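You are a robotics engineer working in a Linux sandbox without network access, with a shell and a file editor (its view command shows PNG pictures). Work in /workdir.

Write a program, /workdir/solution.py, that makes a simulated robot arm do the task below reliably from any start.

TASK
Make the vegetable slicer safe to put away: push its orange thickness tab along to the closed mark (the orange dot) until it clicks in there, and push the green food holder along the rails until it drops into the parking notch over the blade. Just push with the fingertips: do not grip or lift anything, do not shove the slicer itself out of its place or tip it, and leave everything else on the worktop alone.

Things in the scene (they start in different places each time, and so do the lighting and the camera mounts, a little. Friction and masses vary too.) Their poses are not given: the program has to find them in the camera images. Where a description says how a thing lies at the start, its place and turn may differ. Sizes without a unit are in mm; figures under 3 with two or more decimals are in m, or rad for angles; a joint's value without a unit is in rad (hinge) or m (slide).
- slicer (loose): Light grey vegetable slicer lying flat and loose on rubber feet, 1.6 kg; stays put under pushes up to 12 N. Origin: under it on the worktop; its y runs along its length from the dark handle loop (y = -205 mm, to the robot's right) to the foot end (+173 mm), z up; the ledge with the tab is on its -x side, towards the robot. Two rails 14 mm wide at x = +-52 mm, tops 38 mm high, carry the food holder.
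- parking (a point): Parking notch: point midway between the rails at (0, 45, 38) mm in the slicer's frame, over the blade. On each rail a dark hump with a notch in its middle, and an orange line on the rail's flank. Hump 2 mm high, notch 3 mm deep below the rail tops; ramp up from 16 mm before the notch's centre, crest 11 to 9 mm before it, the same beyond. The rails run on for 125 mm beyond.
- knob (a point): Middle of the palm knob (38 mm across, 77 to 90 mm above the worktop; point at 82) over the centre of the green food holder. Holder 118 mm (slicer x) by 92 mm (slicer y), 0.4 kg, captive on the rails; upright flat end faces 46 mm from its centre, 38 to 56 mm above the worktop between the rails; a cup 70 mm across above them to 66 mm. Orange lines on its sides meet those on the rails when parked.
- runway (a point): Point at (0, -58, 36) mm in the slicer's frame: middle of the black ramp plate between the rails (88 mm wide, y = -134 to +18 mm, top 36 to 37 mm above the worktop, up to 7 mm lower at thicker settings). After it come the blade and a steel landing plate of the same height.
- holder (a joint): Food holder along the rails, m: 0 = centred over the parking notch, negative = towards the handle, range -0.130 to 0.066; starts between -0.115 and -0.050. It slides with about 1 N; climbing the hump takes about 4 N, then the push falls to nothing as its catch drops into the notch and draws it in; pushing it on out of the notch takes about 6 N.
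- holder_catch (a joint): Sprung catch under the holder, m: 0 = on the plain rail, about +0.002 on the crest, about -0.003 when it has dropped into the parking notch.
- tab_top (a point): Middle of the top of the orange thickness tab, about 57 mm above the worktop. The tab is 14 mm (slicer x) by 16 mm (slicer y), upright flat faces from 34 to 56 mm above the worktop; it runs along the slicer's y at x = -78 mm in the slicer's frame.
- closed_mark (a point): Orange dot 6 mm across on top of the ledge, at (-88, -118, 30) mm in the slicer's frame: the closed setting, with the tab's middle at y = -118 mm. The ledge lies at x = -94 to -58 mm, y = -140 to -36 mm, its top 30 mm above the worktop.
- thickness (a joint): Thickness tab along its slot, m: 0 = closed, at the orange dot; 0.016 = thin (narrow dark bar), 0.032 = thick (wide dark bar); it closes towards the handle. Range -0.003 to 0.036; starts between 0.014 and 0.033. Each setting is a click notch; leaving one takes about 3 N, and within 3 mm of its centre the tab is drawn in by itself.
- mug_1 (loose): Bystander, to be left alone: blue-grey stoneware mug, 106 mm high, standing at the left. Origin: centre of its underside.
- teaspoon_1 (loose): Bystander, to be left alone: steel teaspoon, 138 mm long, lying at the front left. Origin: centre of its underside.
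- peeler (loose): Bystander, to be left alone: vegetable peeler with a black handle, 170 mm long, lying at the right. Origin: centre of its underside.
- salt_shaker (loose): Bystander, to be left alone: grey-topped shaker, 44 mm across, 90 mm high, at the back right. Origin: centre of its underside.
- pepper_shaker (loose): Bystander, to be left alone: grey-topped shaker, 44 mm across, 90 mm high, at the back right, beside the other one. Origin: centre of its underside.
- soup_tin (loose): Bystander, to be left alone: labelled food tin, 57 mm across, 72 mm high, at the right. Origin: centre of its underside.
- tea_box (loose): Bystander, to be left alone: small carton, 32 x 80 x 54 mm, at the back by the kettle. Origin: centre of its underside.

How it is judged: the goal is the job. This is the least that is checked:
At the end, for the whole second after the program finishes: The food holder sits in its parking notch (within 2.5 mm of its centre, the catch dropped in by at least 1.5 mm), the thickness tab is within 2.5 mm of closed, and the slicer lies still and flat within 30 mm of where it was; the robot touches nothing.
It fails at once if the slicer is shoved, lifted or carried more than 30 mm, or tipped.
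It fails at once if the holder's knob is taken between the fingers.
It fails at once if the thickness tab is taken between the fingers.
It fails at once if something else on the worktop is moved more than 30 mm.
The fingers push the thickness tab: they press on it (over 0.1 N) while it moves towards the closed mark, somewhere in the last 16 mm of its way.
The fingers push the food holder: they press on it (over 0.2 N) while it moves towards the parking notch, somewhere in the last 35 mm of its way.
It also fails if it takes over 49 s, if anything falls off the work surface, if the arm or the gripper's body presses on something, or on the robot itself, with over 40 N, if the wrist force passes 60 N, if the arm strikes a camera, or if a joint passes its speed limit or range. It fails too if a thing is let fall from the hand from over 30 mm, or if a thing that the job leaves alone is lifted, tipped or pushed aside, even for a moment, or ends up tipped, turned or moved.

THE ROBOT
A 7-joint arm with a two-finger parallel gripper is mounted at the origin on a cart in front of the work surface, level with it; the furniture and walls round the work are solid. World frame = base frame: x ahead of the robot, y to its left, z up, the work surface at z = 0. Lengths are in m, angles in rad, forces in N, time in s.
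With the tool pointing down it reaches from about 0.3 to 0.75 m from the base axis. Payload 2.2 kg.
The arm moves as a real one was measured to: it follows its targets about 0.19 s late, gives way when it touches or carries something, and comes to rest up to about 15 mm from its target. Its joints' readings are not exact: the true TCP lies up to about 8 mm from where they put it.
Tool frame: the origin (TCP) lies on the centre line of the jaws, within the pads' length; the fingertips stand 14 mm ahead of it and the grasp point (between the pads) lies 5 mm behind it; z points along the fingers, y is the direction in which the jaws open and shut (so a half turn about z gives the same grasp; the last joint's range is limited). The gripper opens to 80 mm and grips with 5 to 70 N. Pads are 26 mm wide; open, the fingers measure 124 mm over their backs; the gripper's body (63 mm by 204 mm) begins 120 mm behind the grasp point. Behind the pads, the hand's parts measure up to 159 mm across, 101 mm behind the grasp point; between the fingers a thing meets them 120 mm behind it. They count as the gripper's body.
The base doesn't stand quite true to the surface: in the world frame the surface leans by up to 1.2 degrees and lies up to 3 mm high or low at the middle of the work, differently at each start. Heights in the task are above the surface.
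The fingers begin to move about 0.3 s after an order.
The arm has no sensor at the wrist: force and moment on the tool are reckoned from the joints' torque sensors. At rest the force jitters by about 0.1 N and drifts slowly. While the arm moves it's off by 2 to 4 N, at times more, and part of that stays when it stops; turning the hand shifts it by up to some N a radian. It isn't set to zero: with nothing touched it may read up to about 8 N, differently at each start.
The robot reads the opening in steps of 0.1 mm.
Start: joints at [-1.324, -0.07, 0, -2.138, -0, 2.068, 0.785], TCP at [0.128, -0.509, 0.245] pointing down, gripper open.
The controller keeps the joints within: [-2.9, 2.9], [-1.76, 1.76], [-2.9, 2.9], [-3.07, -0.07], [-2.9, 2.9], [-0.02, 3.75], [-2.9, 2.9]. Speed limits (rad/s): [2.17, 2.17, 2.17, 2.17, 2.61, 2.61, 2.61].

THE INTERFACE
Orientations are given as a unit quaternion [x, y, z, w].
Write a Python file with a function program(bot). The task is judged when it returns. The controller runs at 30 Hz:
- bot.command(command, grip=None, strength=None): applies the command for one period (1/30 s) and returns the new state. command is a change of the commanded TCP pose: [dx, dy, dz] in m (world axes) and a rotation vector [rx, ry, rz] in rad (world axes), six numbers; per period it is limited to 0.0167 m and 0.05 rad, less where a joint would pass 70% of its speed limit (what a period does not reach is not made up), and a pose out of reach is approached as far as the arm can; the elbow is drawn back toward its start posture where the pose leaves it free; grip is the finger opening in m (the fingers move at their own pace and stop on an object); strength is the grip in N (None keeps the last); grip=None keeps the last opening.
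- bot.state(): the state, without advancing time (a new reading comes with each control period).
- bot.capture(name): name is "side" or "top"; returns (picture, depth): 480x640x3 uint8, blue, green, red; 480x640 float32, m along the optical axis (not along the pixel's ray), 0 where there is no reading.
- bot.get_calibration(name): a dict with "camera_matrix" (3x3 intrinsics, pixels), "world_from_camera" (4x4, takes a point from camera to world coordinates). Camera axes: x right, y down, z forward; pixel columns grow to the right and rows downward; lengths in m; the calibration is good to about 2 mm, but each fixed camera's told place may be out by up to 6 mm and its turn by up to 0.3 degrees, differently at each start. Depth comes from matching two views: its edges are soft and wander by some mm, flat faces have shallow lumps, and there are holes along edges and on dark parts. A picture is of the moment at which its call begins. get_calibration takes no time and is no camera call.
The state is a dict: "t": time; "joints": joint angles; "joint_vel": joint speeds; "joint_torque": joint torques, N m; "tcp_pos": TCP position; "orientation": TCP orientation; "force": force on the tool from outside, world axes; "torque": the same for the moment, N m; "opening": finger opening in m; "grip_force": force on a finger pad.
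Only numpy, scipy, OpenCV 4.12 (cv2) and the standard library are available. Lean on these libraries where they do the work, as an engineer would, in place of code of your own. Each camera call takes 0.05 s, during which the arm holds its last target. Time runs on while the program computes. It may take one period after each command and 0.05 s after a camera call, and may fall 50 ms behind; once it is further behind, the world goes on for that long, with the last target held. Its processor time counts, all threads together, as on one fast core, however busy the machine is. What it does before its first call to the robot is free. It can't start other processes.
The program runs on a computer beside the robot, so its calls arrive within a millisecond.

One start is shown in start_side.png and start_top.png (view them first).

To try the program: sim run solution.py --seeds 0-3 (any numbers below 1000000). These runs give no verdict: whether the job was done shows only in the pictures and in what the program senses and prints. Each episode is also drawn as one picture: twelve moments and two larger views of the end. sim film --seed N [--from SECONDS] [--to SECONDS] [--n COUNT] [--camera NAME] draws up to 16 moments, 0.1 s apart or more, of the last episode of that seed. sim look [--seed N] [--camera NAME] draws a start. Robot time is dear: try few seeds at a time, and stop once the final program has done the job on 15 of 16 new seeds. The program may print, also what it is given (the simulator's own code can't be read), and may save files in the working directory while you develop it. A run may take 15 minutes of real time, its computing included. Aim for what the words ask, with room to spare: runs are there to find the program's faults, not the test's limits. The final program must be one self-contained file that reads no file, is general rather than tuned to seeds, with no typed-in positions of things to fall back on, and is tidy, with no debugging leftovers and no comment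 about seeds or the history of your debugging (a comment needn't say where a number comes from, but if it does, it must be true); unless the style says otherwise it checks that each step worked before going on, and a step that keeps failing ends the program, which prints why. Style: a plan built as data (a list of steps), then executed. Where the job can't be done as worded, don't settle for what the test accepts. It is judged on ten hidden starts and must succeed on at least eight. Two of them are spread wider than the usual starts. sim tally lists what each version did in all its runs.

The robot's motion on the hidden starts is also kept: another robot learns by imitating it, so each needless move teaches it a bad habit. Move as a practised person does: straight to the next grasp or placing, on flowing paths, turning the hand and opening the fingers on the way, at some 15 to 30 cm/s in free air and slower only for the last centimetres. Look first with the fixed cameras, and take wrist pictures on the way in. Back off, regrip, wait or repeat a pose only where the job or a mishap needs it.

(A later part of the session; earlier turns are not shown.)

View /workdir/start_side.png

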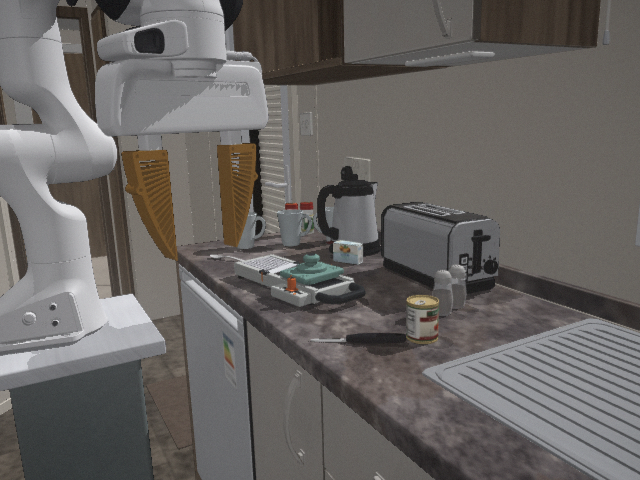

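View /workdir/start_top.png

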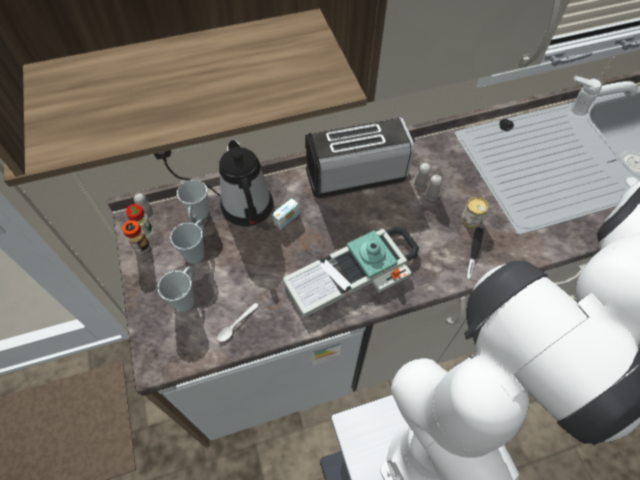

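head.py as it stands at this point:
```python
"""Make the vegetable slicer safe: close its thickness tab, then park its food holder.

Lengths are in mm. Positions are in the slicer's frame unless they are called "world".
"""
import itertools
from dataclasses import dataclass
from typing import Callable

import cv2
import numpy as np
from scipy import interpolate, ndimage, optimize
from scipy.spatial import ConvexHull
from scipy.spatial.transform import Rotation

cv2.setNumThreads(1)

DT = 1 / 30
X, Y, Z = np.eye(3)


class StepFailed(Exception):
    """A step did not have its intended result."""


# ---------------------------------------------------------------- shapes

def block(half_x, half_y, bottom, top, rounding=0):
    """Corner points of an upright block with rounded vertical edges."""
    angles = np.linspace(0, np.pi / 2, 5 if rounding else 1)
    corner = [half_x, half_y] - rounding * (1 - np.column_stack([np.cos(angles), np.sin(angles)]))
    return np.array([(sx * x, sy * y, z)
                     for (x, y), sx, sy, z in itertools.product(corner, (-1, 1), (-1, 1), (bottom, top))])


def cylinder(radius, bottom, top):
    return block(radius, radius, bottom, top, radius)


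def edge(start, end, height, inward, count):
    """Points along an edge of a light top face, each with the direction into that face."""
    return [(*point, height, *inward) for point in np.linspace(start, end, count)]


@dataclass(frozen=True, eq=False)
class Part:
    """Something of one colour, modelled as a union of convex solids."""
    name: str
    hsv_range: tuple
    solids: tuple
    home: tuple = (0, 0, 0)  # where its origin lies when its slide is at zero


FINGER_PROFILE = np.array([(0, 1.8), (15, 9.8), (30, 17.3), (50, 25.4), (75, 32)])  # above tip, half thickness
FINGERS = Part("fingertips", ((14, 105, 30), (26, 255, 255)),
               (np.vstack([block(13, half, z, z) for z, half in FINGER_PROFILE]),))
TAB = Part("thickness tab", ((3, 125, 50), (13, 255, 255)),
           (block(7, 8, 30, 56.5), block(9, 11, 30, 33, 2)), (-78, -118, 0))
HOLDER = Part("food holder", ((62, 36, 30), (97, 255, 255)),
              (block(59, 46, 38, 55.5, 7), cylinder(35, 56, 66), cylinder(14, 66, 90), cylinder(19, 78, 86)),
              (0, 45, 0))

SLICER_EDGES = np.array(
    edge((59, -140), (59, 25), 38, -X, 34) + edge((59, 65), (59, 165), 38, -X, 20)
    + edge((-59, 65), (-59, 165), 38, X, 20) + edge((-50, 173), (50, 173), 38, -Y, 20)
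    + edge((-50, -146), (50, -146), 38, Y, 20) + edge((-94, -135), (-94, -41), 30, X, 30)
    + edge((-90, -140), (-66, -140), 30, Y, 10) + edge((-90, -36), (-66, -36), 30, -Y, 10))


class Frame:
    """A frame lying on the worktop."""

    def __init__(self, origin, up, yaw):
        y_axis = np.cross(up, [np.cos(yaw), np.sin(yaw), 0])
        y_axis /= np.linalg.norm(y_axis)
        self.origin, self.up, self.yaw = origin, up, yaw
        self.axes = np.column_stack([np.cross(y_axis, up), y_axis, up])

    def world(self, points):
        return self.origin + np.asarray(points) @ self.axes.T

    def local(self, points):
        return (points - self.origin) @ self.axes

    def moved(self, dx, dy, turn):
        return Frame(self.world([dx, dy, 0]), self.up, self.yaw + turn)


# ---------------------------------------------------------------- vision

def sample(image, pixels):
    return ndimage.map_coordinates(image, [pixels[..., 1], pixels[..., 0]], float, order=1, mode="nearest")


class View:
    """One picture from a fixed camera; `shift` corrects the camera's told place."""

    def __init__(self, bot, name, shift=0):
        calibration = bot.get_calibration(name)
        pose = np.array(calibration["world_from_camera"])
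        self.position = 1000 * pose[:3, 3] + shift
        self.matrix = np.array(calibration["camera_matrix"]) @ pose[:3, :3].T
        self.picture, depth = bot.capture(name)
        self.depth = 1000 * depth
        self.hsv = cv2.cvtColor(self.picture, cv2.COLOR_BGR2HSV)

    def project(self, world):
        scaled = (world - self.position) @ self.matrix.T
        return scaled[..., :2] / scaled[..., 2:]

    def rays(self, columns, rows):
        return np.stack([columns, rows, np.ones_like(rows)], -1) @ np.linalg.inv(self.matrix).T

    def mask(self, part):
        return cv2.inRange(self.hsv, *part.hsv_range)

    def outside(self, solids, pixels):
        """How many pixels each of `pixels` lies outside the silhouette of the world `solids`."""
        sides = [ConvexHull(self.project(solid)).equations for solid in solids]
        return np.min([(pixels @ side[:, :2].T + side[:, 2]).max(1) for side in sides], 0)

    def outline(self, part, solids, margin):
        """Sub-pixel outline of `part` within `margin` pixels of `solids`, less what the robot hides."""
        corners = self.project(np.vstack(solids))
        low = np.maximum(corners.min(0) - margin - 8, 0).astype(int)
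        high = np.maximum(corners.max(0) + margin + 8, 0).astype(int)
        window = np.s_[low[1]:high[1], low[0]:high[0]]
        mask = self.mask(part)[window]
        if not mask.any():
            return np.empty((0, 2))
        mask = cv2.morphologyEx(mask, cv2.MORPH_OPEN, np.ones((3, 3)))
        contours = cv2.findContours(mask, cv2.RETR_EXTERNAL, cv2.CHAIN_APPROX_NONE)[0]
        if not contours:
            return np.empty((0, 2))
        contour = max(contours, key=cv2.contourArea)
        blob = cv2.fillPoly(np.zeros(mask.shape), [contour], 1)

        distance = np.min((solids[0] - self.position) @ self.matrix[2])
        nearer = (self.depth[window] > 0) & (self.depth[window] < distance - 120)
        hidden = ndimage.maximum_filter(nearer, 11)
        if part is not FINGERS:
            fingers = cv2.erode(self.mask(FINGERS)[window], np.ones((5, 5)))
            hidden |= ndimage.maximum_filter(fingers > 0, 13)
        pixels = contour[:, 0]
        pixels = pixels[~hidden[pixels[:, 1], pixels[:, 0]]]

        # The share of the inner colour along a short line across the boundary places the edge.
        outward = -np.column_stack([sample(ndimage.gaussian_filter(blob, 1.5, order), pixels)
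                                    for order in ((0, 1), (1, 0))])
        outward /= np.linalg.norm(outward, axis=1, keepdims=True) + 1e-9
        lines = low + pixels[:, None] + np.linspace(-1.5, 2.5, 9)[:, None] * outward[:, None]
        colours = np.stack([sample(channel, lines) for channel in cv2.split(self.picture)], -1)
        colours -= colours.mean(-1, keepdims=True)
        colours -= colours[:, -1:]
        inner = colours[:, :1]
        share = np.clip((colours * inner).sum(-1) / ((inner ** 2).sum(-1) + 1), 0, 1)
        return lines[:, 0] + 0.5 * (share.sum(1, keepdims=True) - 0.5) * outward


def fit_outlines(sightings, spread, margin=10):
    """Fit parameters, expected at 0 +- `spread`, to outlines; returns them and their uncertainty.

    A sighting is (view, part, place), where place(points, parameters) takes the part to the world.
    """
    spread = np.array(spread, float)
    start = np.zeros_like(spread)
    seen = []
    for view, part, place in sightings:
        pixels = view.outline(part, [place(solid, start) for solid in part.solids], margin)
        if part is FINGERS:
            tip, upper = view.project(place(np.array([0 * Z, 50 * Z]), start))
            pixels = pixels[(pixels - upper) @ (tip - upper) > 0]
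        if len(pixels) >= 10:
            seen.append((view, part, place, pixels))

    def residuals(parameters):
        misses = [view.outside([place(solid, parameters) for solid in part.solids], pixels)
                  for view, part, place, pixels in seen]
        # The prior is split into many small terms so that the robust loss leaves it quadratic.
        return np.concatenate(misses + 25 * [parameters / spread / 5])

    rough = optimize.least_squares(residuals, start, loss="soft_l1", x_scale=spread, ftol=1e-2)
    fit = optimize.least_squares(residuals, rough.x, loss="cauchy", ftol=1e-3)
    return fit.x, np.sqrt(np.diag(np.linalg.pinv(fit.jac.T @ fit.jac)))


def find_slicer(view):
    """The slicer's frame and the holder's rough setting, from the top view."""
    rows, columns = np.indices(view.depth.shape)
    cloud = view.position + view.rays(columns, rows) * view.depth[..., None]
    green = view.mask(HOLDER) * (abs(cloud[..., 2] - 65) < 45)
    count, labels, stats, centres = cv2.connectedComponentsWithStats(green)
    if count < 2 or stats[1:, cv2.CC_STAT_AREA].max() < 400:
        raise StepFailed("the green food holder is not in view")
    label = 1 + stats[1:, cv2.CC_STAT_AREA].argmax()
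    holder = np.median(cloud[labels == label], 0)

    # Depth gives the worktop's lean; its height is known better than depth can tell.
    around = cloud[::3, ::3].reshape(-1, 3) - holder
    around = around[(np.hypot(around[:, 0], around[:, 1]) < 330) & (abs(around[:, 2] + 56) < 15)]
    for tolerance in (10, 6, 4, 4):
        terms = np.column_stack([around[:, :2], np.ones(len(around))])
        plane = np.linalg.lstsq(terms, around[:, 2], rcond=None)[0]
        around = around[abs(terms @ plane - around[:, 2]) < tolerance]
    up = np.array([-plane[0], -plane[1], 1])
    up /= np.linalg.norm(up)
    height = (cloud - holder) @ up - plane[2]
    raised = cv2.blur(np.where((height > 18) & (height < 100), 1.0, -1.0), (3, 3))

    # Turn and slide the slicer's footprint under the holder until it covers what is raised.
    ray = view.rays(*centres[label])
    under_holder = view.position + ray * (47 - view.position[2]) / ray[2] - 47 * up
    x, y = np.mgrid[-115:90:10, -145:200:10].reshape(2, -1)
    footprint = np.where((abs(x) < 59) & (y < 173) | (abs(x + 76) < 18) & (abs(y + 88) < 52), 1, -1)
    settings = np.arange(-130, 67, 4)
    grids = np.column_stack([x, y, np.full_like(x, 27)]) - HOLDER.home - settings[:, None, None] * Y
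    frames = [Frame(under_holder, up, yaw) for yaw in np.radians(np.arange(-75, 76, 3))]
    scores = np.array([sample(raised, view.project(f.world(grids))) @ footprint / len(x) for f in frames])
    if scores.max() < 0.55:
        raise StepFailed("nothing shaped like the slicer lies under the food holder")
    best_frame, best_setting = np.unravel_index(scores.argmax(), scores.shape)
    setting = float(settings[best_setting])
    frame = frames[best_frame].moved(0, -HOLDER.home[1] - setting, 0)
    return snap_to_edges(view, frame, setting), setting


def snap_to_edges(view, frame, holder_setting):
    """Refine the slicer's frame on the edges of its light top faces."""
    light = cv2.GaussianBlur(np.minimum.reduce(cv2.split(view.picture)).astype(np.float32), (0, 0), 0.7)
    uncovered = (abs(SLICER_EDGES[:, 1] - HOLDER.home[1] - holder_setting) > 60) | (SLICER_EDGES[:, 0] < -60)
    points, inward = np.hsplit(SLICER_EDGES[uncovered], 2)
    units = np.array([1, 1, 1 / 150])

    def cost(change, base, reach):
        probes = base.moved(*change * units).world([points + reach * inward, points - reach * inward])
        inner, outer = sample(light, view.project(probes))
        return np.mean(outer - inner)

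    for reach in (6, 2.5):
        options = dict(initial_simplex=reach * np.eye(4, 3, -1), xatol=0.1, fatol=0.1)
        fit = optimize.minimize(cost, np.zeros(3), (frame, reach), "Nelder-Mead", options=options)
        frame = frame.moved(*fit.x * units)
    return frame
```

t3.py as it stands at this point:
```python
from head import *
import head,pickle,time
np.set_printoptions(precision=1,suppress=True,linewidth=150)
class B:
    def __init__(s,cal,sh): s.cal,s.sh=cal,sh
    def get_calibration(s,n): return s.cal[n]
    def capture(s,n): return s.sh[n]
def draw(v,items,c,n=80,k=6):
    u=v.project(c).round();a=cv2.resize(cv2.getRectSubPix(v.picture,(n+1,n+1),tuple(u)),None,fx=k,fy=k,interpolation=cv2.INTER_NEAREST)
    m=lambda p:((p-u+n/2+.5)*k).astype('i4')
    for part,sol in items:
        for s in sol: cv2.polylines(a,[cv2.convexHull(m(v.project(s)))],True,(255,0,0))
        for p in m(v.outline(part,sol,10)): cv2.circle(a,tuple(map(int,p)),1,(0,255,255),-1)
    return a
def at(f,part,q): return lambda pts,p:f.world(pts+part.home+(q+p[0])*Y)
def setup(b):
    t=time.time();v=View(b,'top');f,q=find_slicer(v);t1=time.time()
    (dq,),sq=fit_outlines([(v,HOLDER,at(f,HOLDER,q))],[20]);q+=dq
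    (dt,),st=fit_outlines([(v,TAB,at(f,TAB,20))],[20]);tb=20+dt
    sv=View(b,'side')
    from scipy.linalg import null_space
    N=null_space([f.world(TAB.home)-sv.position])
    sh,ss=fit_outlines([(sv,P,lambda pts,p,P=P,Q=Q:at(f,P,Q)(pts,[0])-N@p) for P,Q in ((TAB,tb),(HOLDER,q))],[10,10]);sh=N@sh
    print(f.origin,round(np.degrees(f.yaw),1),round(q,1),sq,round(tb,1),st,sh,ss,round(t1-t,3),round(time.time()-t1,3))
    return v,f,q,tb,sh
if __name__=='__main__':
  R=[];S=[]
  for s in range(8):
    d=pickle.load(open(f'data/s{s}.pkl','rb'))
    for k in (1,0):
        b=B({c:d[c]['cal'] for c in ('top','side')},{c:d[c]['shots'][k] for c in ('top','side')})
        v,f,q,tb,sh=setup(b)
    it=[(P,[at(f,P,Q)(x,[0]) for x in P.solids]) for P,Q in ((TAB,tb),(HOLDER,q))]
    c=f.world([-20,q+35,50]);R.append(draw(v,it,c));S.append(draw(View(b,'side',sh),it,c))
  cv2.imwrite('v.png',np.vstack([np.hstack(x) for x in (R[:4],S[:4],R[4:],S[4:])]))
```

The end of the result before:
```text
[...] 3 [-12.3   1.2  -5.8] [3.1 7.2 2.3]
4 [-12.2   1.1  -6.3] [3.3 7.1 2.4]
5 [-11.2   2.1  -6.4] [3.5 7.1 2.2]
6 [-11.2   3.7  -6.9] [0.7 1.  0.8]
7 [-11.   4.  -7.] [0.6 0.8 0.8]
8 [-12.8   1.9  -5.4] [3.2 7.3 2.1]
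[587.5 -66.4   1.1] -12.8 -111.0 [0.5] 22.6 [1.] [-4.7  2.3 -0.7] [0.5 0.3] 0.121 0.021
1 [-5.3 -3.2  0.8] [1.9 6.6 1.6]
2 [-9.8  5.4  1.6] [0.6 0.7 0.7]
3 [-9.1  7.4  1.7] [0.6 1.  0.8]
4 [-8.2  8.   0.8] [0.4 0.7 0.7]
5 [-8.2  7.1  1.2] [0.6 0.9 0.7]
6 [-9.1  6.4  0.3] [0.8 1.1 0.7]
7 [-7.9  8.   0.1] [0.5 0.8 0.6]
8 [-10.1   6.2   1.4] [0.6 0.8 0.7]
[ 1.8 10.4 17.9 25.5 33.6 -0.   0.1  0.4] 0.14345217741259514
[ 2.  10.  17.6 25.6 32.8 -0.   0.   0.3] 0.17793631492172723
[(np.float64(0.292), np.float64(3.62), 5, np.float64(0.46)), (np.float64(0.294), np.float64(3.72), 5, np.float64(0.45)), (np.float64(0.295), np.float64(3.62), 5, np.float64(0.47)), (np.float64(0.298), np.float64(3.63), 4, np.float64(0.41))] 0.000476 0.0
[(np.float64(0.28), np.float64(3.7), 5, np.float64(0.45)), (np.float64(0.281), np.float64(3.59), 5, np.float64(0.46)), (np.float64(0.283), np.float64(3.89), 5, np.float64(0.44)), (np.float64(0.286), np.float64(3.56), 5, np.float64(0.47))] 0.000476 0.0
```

```bash
cd /workdir; python3 - <<'E'
s=open('head.py').read()
s=s.replace('[(0, 1.8), (15, 9.8), (30, 17.3), (50, 25.4), (75, 32)])  # above tip, half thickness','[(0, 1.9), (15, 10.2), (30, 17.7), (50, 25.5), (75, 33)])')
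s=s.replace('FINGER_PROFILE = np','# The shut fingers form a wedge: (height above the tip, half thickness).\nFINGER_PROFILE = np')
s=s.replace('''    def outside(self''','''    def hidden(self, world):
        """Mask of the pixels where something stands well in front of the `world` points."""
        nearest = np.min((world - self.position) @ self.matrix[2])
        return cv2.dilate(cv2.inRange(self.depth, 1, nearest - 120), np.ones((11, 11))) > 0

    def outside(self''')
a=s.index('        distance = np.min');b=s.index('        if part is not FINGERS')
s=s[:a]+'        hidden = self.hidden(solids[0])[window]\n'+s[b:]
s=s.replace('''    points, inward = np.hsplit(SLICER_EDGES[uncovered], 2)
''','''    world = frame.world(SLICER_EDGES[:, :3])
    in_view = sample(view.hidden(world), view.project(world)) == 0
    points, inward = np.hsplit(SLICER_EDGES[uncovered & in_view], 2)
''')
s=s.replace('''        self.picture, depth = bot''','''        self.state = bot.state()
        self.picture, depth = bot''')
open('head.py','w').write(s)
s=open('t3.py').read().replace("    def capture","    def state(s): return None\n    def capture");open('t3.py','w').write(s)
E
cat > tail.py <<'E'


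# ---------------------------------------------------------------- motion

TIP_AHEAD = 14        # fingertips ahead of the TCP
ACCELERATION = 700    # mm/s^2
LAG_STAGES, LAG_RATE = 5, 0.46  # chain of first-order filters that follows a target as the arm does
TRIM_RATE, TRIM_LIMIT = 3.0, 20  # integral action against the arm's settling error: 1/s, mm


def fingertip(state):
    """World position of the fingertips as the joints tell it, and the tool's axes."""
    axes = Rotation.from_quat(state["orientation"]).as_matrix()
    return 1000 * np.array(state["tcp_pos"]) + TIP_AHEAD * axes[:, 2], axes


class Arm:
    """Leads the shut fingertips along smooth world paths."""

    def __init__(self, bot):
        self.bot = bot
        state = bot.state()
        self.goal = fingertip(state)[0]
        self.orientation = Rotation.from_quat(state["orientation"])
        self.commanded = 1000 * np.array(state["tcp_pos"])
        self.lagged = np.tile(self.goal, (LAG_STAGES, 1))
        self.trim = np.zeros(3)
        self.force = np.array(state["force"])

    def tip(self):
        return fingertip(self.bot.state())[0]

    def tick(self, goal, turn=(0, 0, 0)):
        self.goal = goal
        self.orientation = Rotation.from_rotvec(turn) * self.orientation
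        step = goal + self.trim - self.orientation.apply(TIP_AHEAD * Z) - self.commanded
        step *= 16 / max(np.linalg.norm(step), 16)
        self.commanded += step
        state = self.bot.command([*step / 1000, *turn], grip=0.0, strength=30)
        expected = goal
        for stage in self.lagged:
            stage += LAG_RATE * (expected - stage)
            expected = stage
        # The lag model is only exact enough to trim against at low speed.
        trust = 1 / (1 + (np.linalg.norm(goal - expected) / 25) ** 2)
        self.trim += trust * TRIM_RATE * DT * (expected - self.tip())
        self.trim = np.clip(self.trim, -TRIM_LIMIT, TRIM_LIMIT)
        self.force += 0.3 * (state["force"] - self.force)

    def follow(self, waypoints, orientation=None, blocked=None):
        """Flow past (position, speed) waypoints to rest on the last; False if `blocked()` cut it short."""
        control = np.array([[*self.goal, waypoints[0][1]]] + [[*point, speed] for point, speed in waypoints])
        degree = min(2, len(waypoints))
        knots = np.pad(np.linspace(0, 1, len(control) - degree + 1), degree, "edge")
        curve = interpolate.BSpline(knots, control, degree)(np.linspace(0, 1, 400))
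        steps = np.linalg.norm(np.diff(curve[:, :3], axis=0), axis=1) + 1e-9
        arc = np.r_[0, np.cumsum(steps)]
        speed = np.minimum(curve[:, 3], np.sqrt(2 * ACCELERATION * np.minimum(arc, arc[-1] - arc)))
        times = np.r_[0, np.cumsum(2 * steps / (speed[1:] + speed[:-1]))]
        travelled = np.interp(np.arange(0, times[-1] + DT, DT), times, arc)
        goals = interpolate.interp1d(arc, curve[:, :3], axis=0)(travelled[1:])
        turn = np.zeros(3) if orientation is None else (orientation * self.orientation.inv()).as_rotvec()
        for goal, share in zip(goals, np.diff(travelled) / arc[-1]):
            self.tick(goal, share * turn)
            if blocked and blocked():
                return False
        for _ in range(15):
            self.tick(self.goal)
            if blocked and blocked():
                return False
            if np.linalg.norm(self.tip() - self.goal) < 1.5:
                break
        return True


# ---------------------------------------------------------------- the job

FAST, BRISK, SLIDE, GENTLE = 280, 160, 70, 25  # mm/s
HOVER = 78       # fingertip height that clears the tab and the holder's plate
CRUISE = 115     # fingertip height that clears the knob and the things beside the slicer
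RUN_UP = 10      # gap between fingers and part before a push
TOLERANCE = 2.5  # how far from its notch a part may rest


@dataclass(frozen=True)
class Push:
    """How a part is pushed along the slicer's y to the zero of its slide."""
    part: Part
    lane: float         # x of the fingertips
    height: float       # z of the fingertips
    half_length: float  # from the part's middle to the pushed face
    beyond: float       # where the fingers stop, past the notch's centre
    force_limit: float  # N

    @property
    def reach(self):
        """From the fingertips to the part's middle, the wedge touching its upper edge at z = 56."""
        return self.half_length + np.interp(56 - self.height, *FINGER_PROFILE.T)


class Job:
    """What is known of the scene, and the actions the plan is made of."""

    def __init__(self, bot):
        self.bot = bot
        self.arm = Arm(bot)
        self.slicer = None
        self.setting = {}
        self.side_shift = np.zeros(3)    # makes the side camera agree with the top one
        self.offset = np.zeros(3)        # fingertips as seen, less fingertips as the joints tell
        self.offset_spread = np.full(3, 8.0)

    def views(self):
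        return View(self.bot, "top"), View(self.bot, "side", self.side_shift)

    def placed(self, part, points, slid=0):
        return self.slicer.world(points + part.home + (self.setting[part] + slid) * Y)

    def measure(self, part, views):
        """Update where `part` stands on its slide; returns the uncertainty."""
        (slid,), (doubt,) = fit_outlines(
            [(view, part, lambda points, p: self.placed(part, points, p[0])) for view in views], [20], 20)
        self.setting[part] += slid
        return doubt

    def tip(self):
        return self.slicer.local(self.arm.tip()) + self.offset

    def move(self, waypoints, blocked=None):
        pointing_down = Rotation.from_matrix(self.slicer.axes * [1, -1, -1])
        path = [(self.slicer.world(point - self.offset), speed) for point, speed in waypoints]
        return self.arm.follow(path, pointing_down, blocked)

    def run_up(self, push):
        """The direction of the push along y, and the y at which the fingers come down for it."""
        direction = -np.copysign(1, self.setting[push.part])
        gap = push.reach + RUN_UP + self.offset_spread[1]
        return direction, push.part.home[1] + self.setting[push.part] - direction * gap

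    def survey(self):
        self.side_shift = np.zeros(3)
        top, side = self.views()
        self.slicer, self.setting[HOLDER] = find_slicer(top)
        self.setting[TAB] = 18  # the search starts from the middle of the slot
        for part in (TAB, HOLDER):
            if self.measure(part, [top]) > 5:
                raise StepFailed(f"the {part.name} cannot be made out")
        across_view = linalg.null_space([self.slicer.world(TAB.home) - side.position])
        shift, doubt = fit_outlines(
            [(side, part, lambda points, p, part=part: self.placed(part, points) - across_view @ p)
             for part in (TAB, HOLDER)], [10, 10])
        if doubt.max() > 3:
            raise StepFailed("the side camera does not show the slicer where the top camera does")
        self.side_shift = across_view @ shift

    def hover(self, push):
        """Bring the fingertips over the start of the push."""
        here = self.tip()
        goal = np.array([push.lane, self.run_up(push)[1], HOVER])
        knob = HOLDER.home[1] + self.setting[HOLDER]
        crosses_knob = (here[1] - knob) * (goal[1] - knob) < 0 and max(here[0], goal[0]) > -60
        level = CRUISE if crosses_knob or here[2] > CRUISE else HOVER
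        path = [] if here[2] > level else [((*here[:2], level + 8), BRISK)]
        if level == CRUISE:
            path.append(((*(goal + 0.1 * (here - goal))[:2], CRUISE), FAST))
        self.move(path + [(goal, BRISK)])

    def sight_fingers(self):
        """Measure the fingertips against the slicer, which cancels camera and joint errors."""
        def on_hand(view):
            tip, axes = fingertip(view.state)
            return lambda points, p: tip + self.slicer.axes @ (self.offset + p) + points * [1, -1, -1] @ axes.T

        change, spread = fit_outlines([(view, FINGERS, on_hand(view)) for view in self.views()],
                                      np.hypot(self.offset_spread, 2), 15)
        if spread[2] > 4 or np.linalg.norm(self.offset + change) > 30:
            raise StepFailed("the fingertips are not seen near where the joints put them")
        self.offset, self.offset_spread = self.offset + change, spread

    def push(self, push):
        """Come down behind the part and slide it into its notch."""
        direction, start = self.run_up(push)
        end = push.part.home[1] + direction * (push.beyond - push.reach)
        slow = end - direction * min(22, 0.6 * abs(end - start))
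        resting = self.arm.force.copy()

        def blocked():
            force = (self.arm.force - resting) @ self.slicer.axes
            return -direction * force[1] > push.force_limit or force[2] > 15

        self.move([((push.lane, start, HOVER - 10), BRISK), ((push.lane, start, push.height), SLIDE),
                   ((push.lane, start + direction * 8, push.height), SLIDE),
                   ((push.lane, slow, push.height), SLIDE), ((push.lane, slow + direction, push.height), GENTLE),
                   ((push.lane, end, push.height), GENTLE)], blocked)
        self.setting[push.part] = self.tip()[1] + direction * push.reach - push.part.home[1]

    def withdraw(self):
        x, y, z = self.tip()
        away = np.copysign(1, y - HOLDER.home[1] - self.setting[HOLDER])
        self.move([((x, y + 10 * away, z + 10), BRISK), ((x - 20, y + 90 * away, HOVER + 15), FAST)])

    def check(self, part):
        doubt = self.measure(part, self.views())
        if doubt > 6:
            raise StepFailed(f"the {part.name} cannot be made out")
        if abs(self.setting[part]) > max(TOLERANCE, 2 * doubt):
            raise StepFailed(f"the {part.name} rests {self.setting[part]:+.1f} mm from its notch")


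@dataclass(frozen=True)
class Step:
    name: str
    action: Callable
    arguments: tuple = ()
    retry_from: str = ""  # the step to go back to if this one fails; by default itself


CLOSE_TAB = Push(TAB, lane=-82, height=42, half_length=8, beyond=0.5, force_limit=9)
PARK_HOLDER = Push(HOLDER, lane=0, height=44.5, half_length=46, beyond=-1.5, force_limit=10)
ATTEMPTS = 3
PLAN = [
    Step("find the slicer", Job.survey),
    Step("reach for the tab", Job.hover, (CLOSE_TAB,)),
    Step("sight the fingers at the tab", Job.sight_fingers),
    Step("push the tab closed", Job.push, (CLOSE_TAB,)),
    Step("reach for the holder", Job.hover, (PARK_HOLDER,)),
    Step("check the tab", Job.check, (TAB,), retry_from="reach for the tab"),
    Step("sight the fingers at the holder", Job.sight_fingers),
    Step("push the holder into its notch", Job.push, (PARK_HOLDER,)),
    Step("withdraw", Job.withdraw),
    Step("check the holder", Job.check, (HOLDER,), retry_from="reach for the holder"),
]


def program(bot):
    job = Job(bot)
    names = [step.name for step in PLAN]
    failures = dict.fromkeys(names, 0)
    index = 0
    while index < len(PLAN):
        step = PLAN[index]
        try:
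            step.action(job, *step.arguments)
            index += 1
        except StepFailed as reason:
            failures[step.name] += 1
            if failures[step.name] == ATTEMPTS:
                print(f"Giving up at '{step.name}': {reason}.")
                return
            print(f"'{step.name}' failed: {reason}; trying again.")
            index = names.index(step.retry_from or step.name)
    print(f"Done: tab {job.setting[TAB]:+.1f} mm from closed, holder {job.setting[HOLDER]:+.1f} mm from its notch.")
E
sed -i 's/from scipy import interpolate, ndimage/from scipy import interpolate, linalg, ndimage/' head.py
cat head.py tail.py > solution.py
cat > dbg_tail.py <<'E'

import pickle
_prog=program
LOG=dict(t=[],shots=[]);J=[]
def _wrap(st):
    def f(job,*a):
        J[:]=[job,st.name]
        try: st.action(job,*a)
        finally:
            if job.slicer: print('%5.2f %-32s'%(job.bot.state()['t'],st.name),'tip',job.tip().round(1),'off',job.offset.round(1),job.offset_spread.round(1),'H,T',np.round(list(job.setting.values()),1))
    return Step(st.name,f,st.arguments,st.retry_from)
PLAN[:]=[_wrap(s) for s in PLAN]
class Spy:
    def __init__(s,b): s.b=b;s.state=b.state;s.get_calibration=b.get_calibration
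    def capture(s,n):
        st=s.b.state();r=s.b.capture(n);LOG['shots'].append((J[1],n,st,r));return r
    def command(s,*a,**k):
        st=s.b.command(*a,**k);j=J[0]
        LOG['t'].append((J[1],st['t'],j.slicer.local(j.arm.goal)+j.offset,j.tip(),j.arm.trim@j.slicer.axes,st['force']@j.slicer.axes));return st
def program(bot):
    np.set_printoptions(suppress=True)
    _prog(Spy(bot));j=J[0]
    LOG['cal']={c:bot.get_calibration(c) for c in ('top','side')}
    n='data/r_%d_%d.pkl'%tuple(j.slicer.origin[:2]);print(n,'yaw %.1f'%np.degrees(j.slicer.yaw))
    pickle.dump(LOG,open(n,'wb'))
E
cat solution.py dbg_tail.py > dbg.py; sim run dbg.py --seeds 4-5
```

```text
seed 4: ran (12.69 s, 0.16 s of it while the program computed)
  peaks (forces smoothed over 0.04 s; joint_speed as a share of its limit): {'wrist_N': 8.01, 'joint_speed': 0.27}
  printed:
     0.26 find the slicer                  tip [-619.5 -395.4  223.3] off [0. 0. 0.] [8. 8. 8.] H,T [-93.3  17.6]
     3.66 reach for the tab                tip [-82.2 -67.5  76.4] off [0. 0. 0.] [8. 8. 8.] H,T [-93.3  17.6]
     3.76 sight the fingers at the tab     tip [-91.4 -61.6  71.4] off [-10.1   6.6  -5.8] [6.6 5.2 2.4] H,T [-93.3  17.6]
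     5.56 push the tab closed              tip [ -79.4 -105.2   43. ] off [-10.1   6.6  -5.8] [6.6 5.2 2.4] H,T [-93.3  -4.9]
     6.96 reach for the holder             tip [  -0.9 -119.    73.1] off [-10.1   6.6  -5.8] [6.6 5.2 2.4] H,T [-93.3  -4.9]
     7.06 check the tab                    tip [   0.3 -119.6   74.1] off [-10.1   6.6  -5.8] [6.6 5.2 2.4] H,T [-93.3  -0.2]
     7.16 sight the fingers at the holder  tip [   4.1 -117.    73.9] off [-7.3  9.4 -6.9] [0.9 0.6 0.8] H,T [-93.3  -0.2]
     9.99 push the holder into its notch   tip [ 0.6 -5.7 45.3] off [-7.3  9.4 -6.9] [0.9 0.6 0.8] H,T [ 3.5 -0.2]
    11.29 withdraw                         tip [-22.3 -92.2  93.6] off [-7.3  9.4 -6.9] [0.9 0.6 0.8] H,T [ 3.5 -0.2]
    11.39 check the holder                 tip [-21.4 -92.2  94.4] off [-7.3  9.4 -6.9] [0.9 0.6 0.8] H,T [-0.5 -0.2]
    Done: tab -0.2 mm from closed, holder -0.5 mm from its notch.
    data/r_483_132.pkl yaw 28.3
seed 5: ran (12.38 s, 0.12 s of it while the program computed)
  peaks (forces smoothed over 0.04 s; joint_speed as a share of its limit): {'wrist_N': 7.68, 'joint_speed': 0.23}
  printed:
     0.22 find the slicer                  tip [-350.9 -529.5  235.2] off [0. 0. 0.] [8. 8. 8.] H,T [-111.    22.6]
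     3.32 reach for the tab                tip [-80.1 -63.8  77.5] off [0. 0. 0.] [8. 8. 8.] H,T [-111.    22.6]
     3.42 sight the fingers at the tab     tip [-89.9 -60.3  80.2] off [-10.7   3.3   2.2] [0.4 0.8 0.7] H,T [-111.    22.6]
     5.28 push the tab closed              tip [ -79.3 -102.4   40.7] off [-10.7   3.3   2.2] [0.4 0.8 0.7] H,T [-111.    -2.1]
     6.68 reach for the holder             tip [   0.2 -129.8   72.9] off [-10.7   3.3   2.2] [0.4 0.8 0.7] H,T [-111.    -2.1]
     6.78 check the tab                    tip [   1.5 -129.8   74. ] off [-10.7   3.3   2.2] [0.4 0.8 0.7] H,T [-111.   -2.]
     6.88 sight the fingers at the holder  tip [   2.1 -130.    73.3] off [-11.1   3.5   0.6] [0.5 0.8 0.6] H,T [-111.   -2.]
     9.65 push the holder into its notch   tip [  0.7 -11.1  44.8] off [-11.1   3.5   0.6] [0.5 0.8 0.6] H,T [-1.9 -2. ]
    10.98 withdraw                         tip [-23.8 -97.   91.3] off [-11.1   3.5   0.6] [0.5 0.8 0.6] H,T [-1.9 -2. ]
    11.08 check the holder                 tip [-24.  -96.9  91.1] off [-11.1   3.5   0.6] [0.5 0.8 0.6] H,T [ 0.7 -2. ]
    Done: tab -2.0 mm from closed, holder +0.7 mm from its notch.
    data/r_587_-66.pkl yaw -12.8
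seed 4 drawn, picture: /workdir/pics/film_12_4.png
seed 5 drawn, picture: /workdir/pics/film_12_5.png
2 run
```

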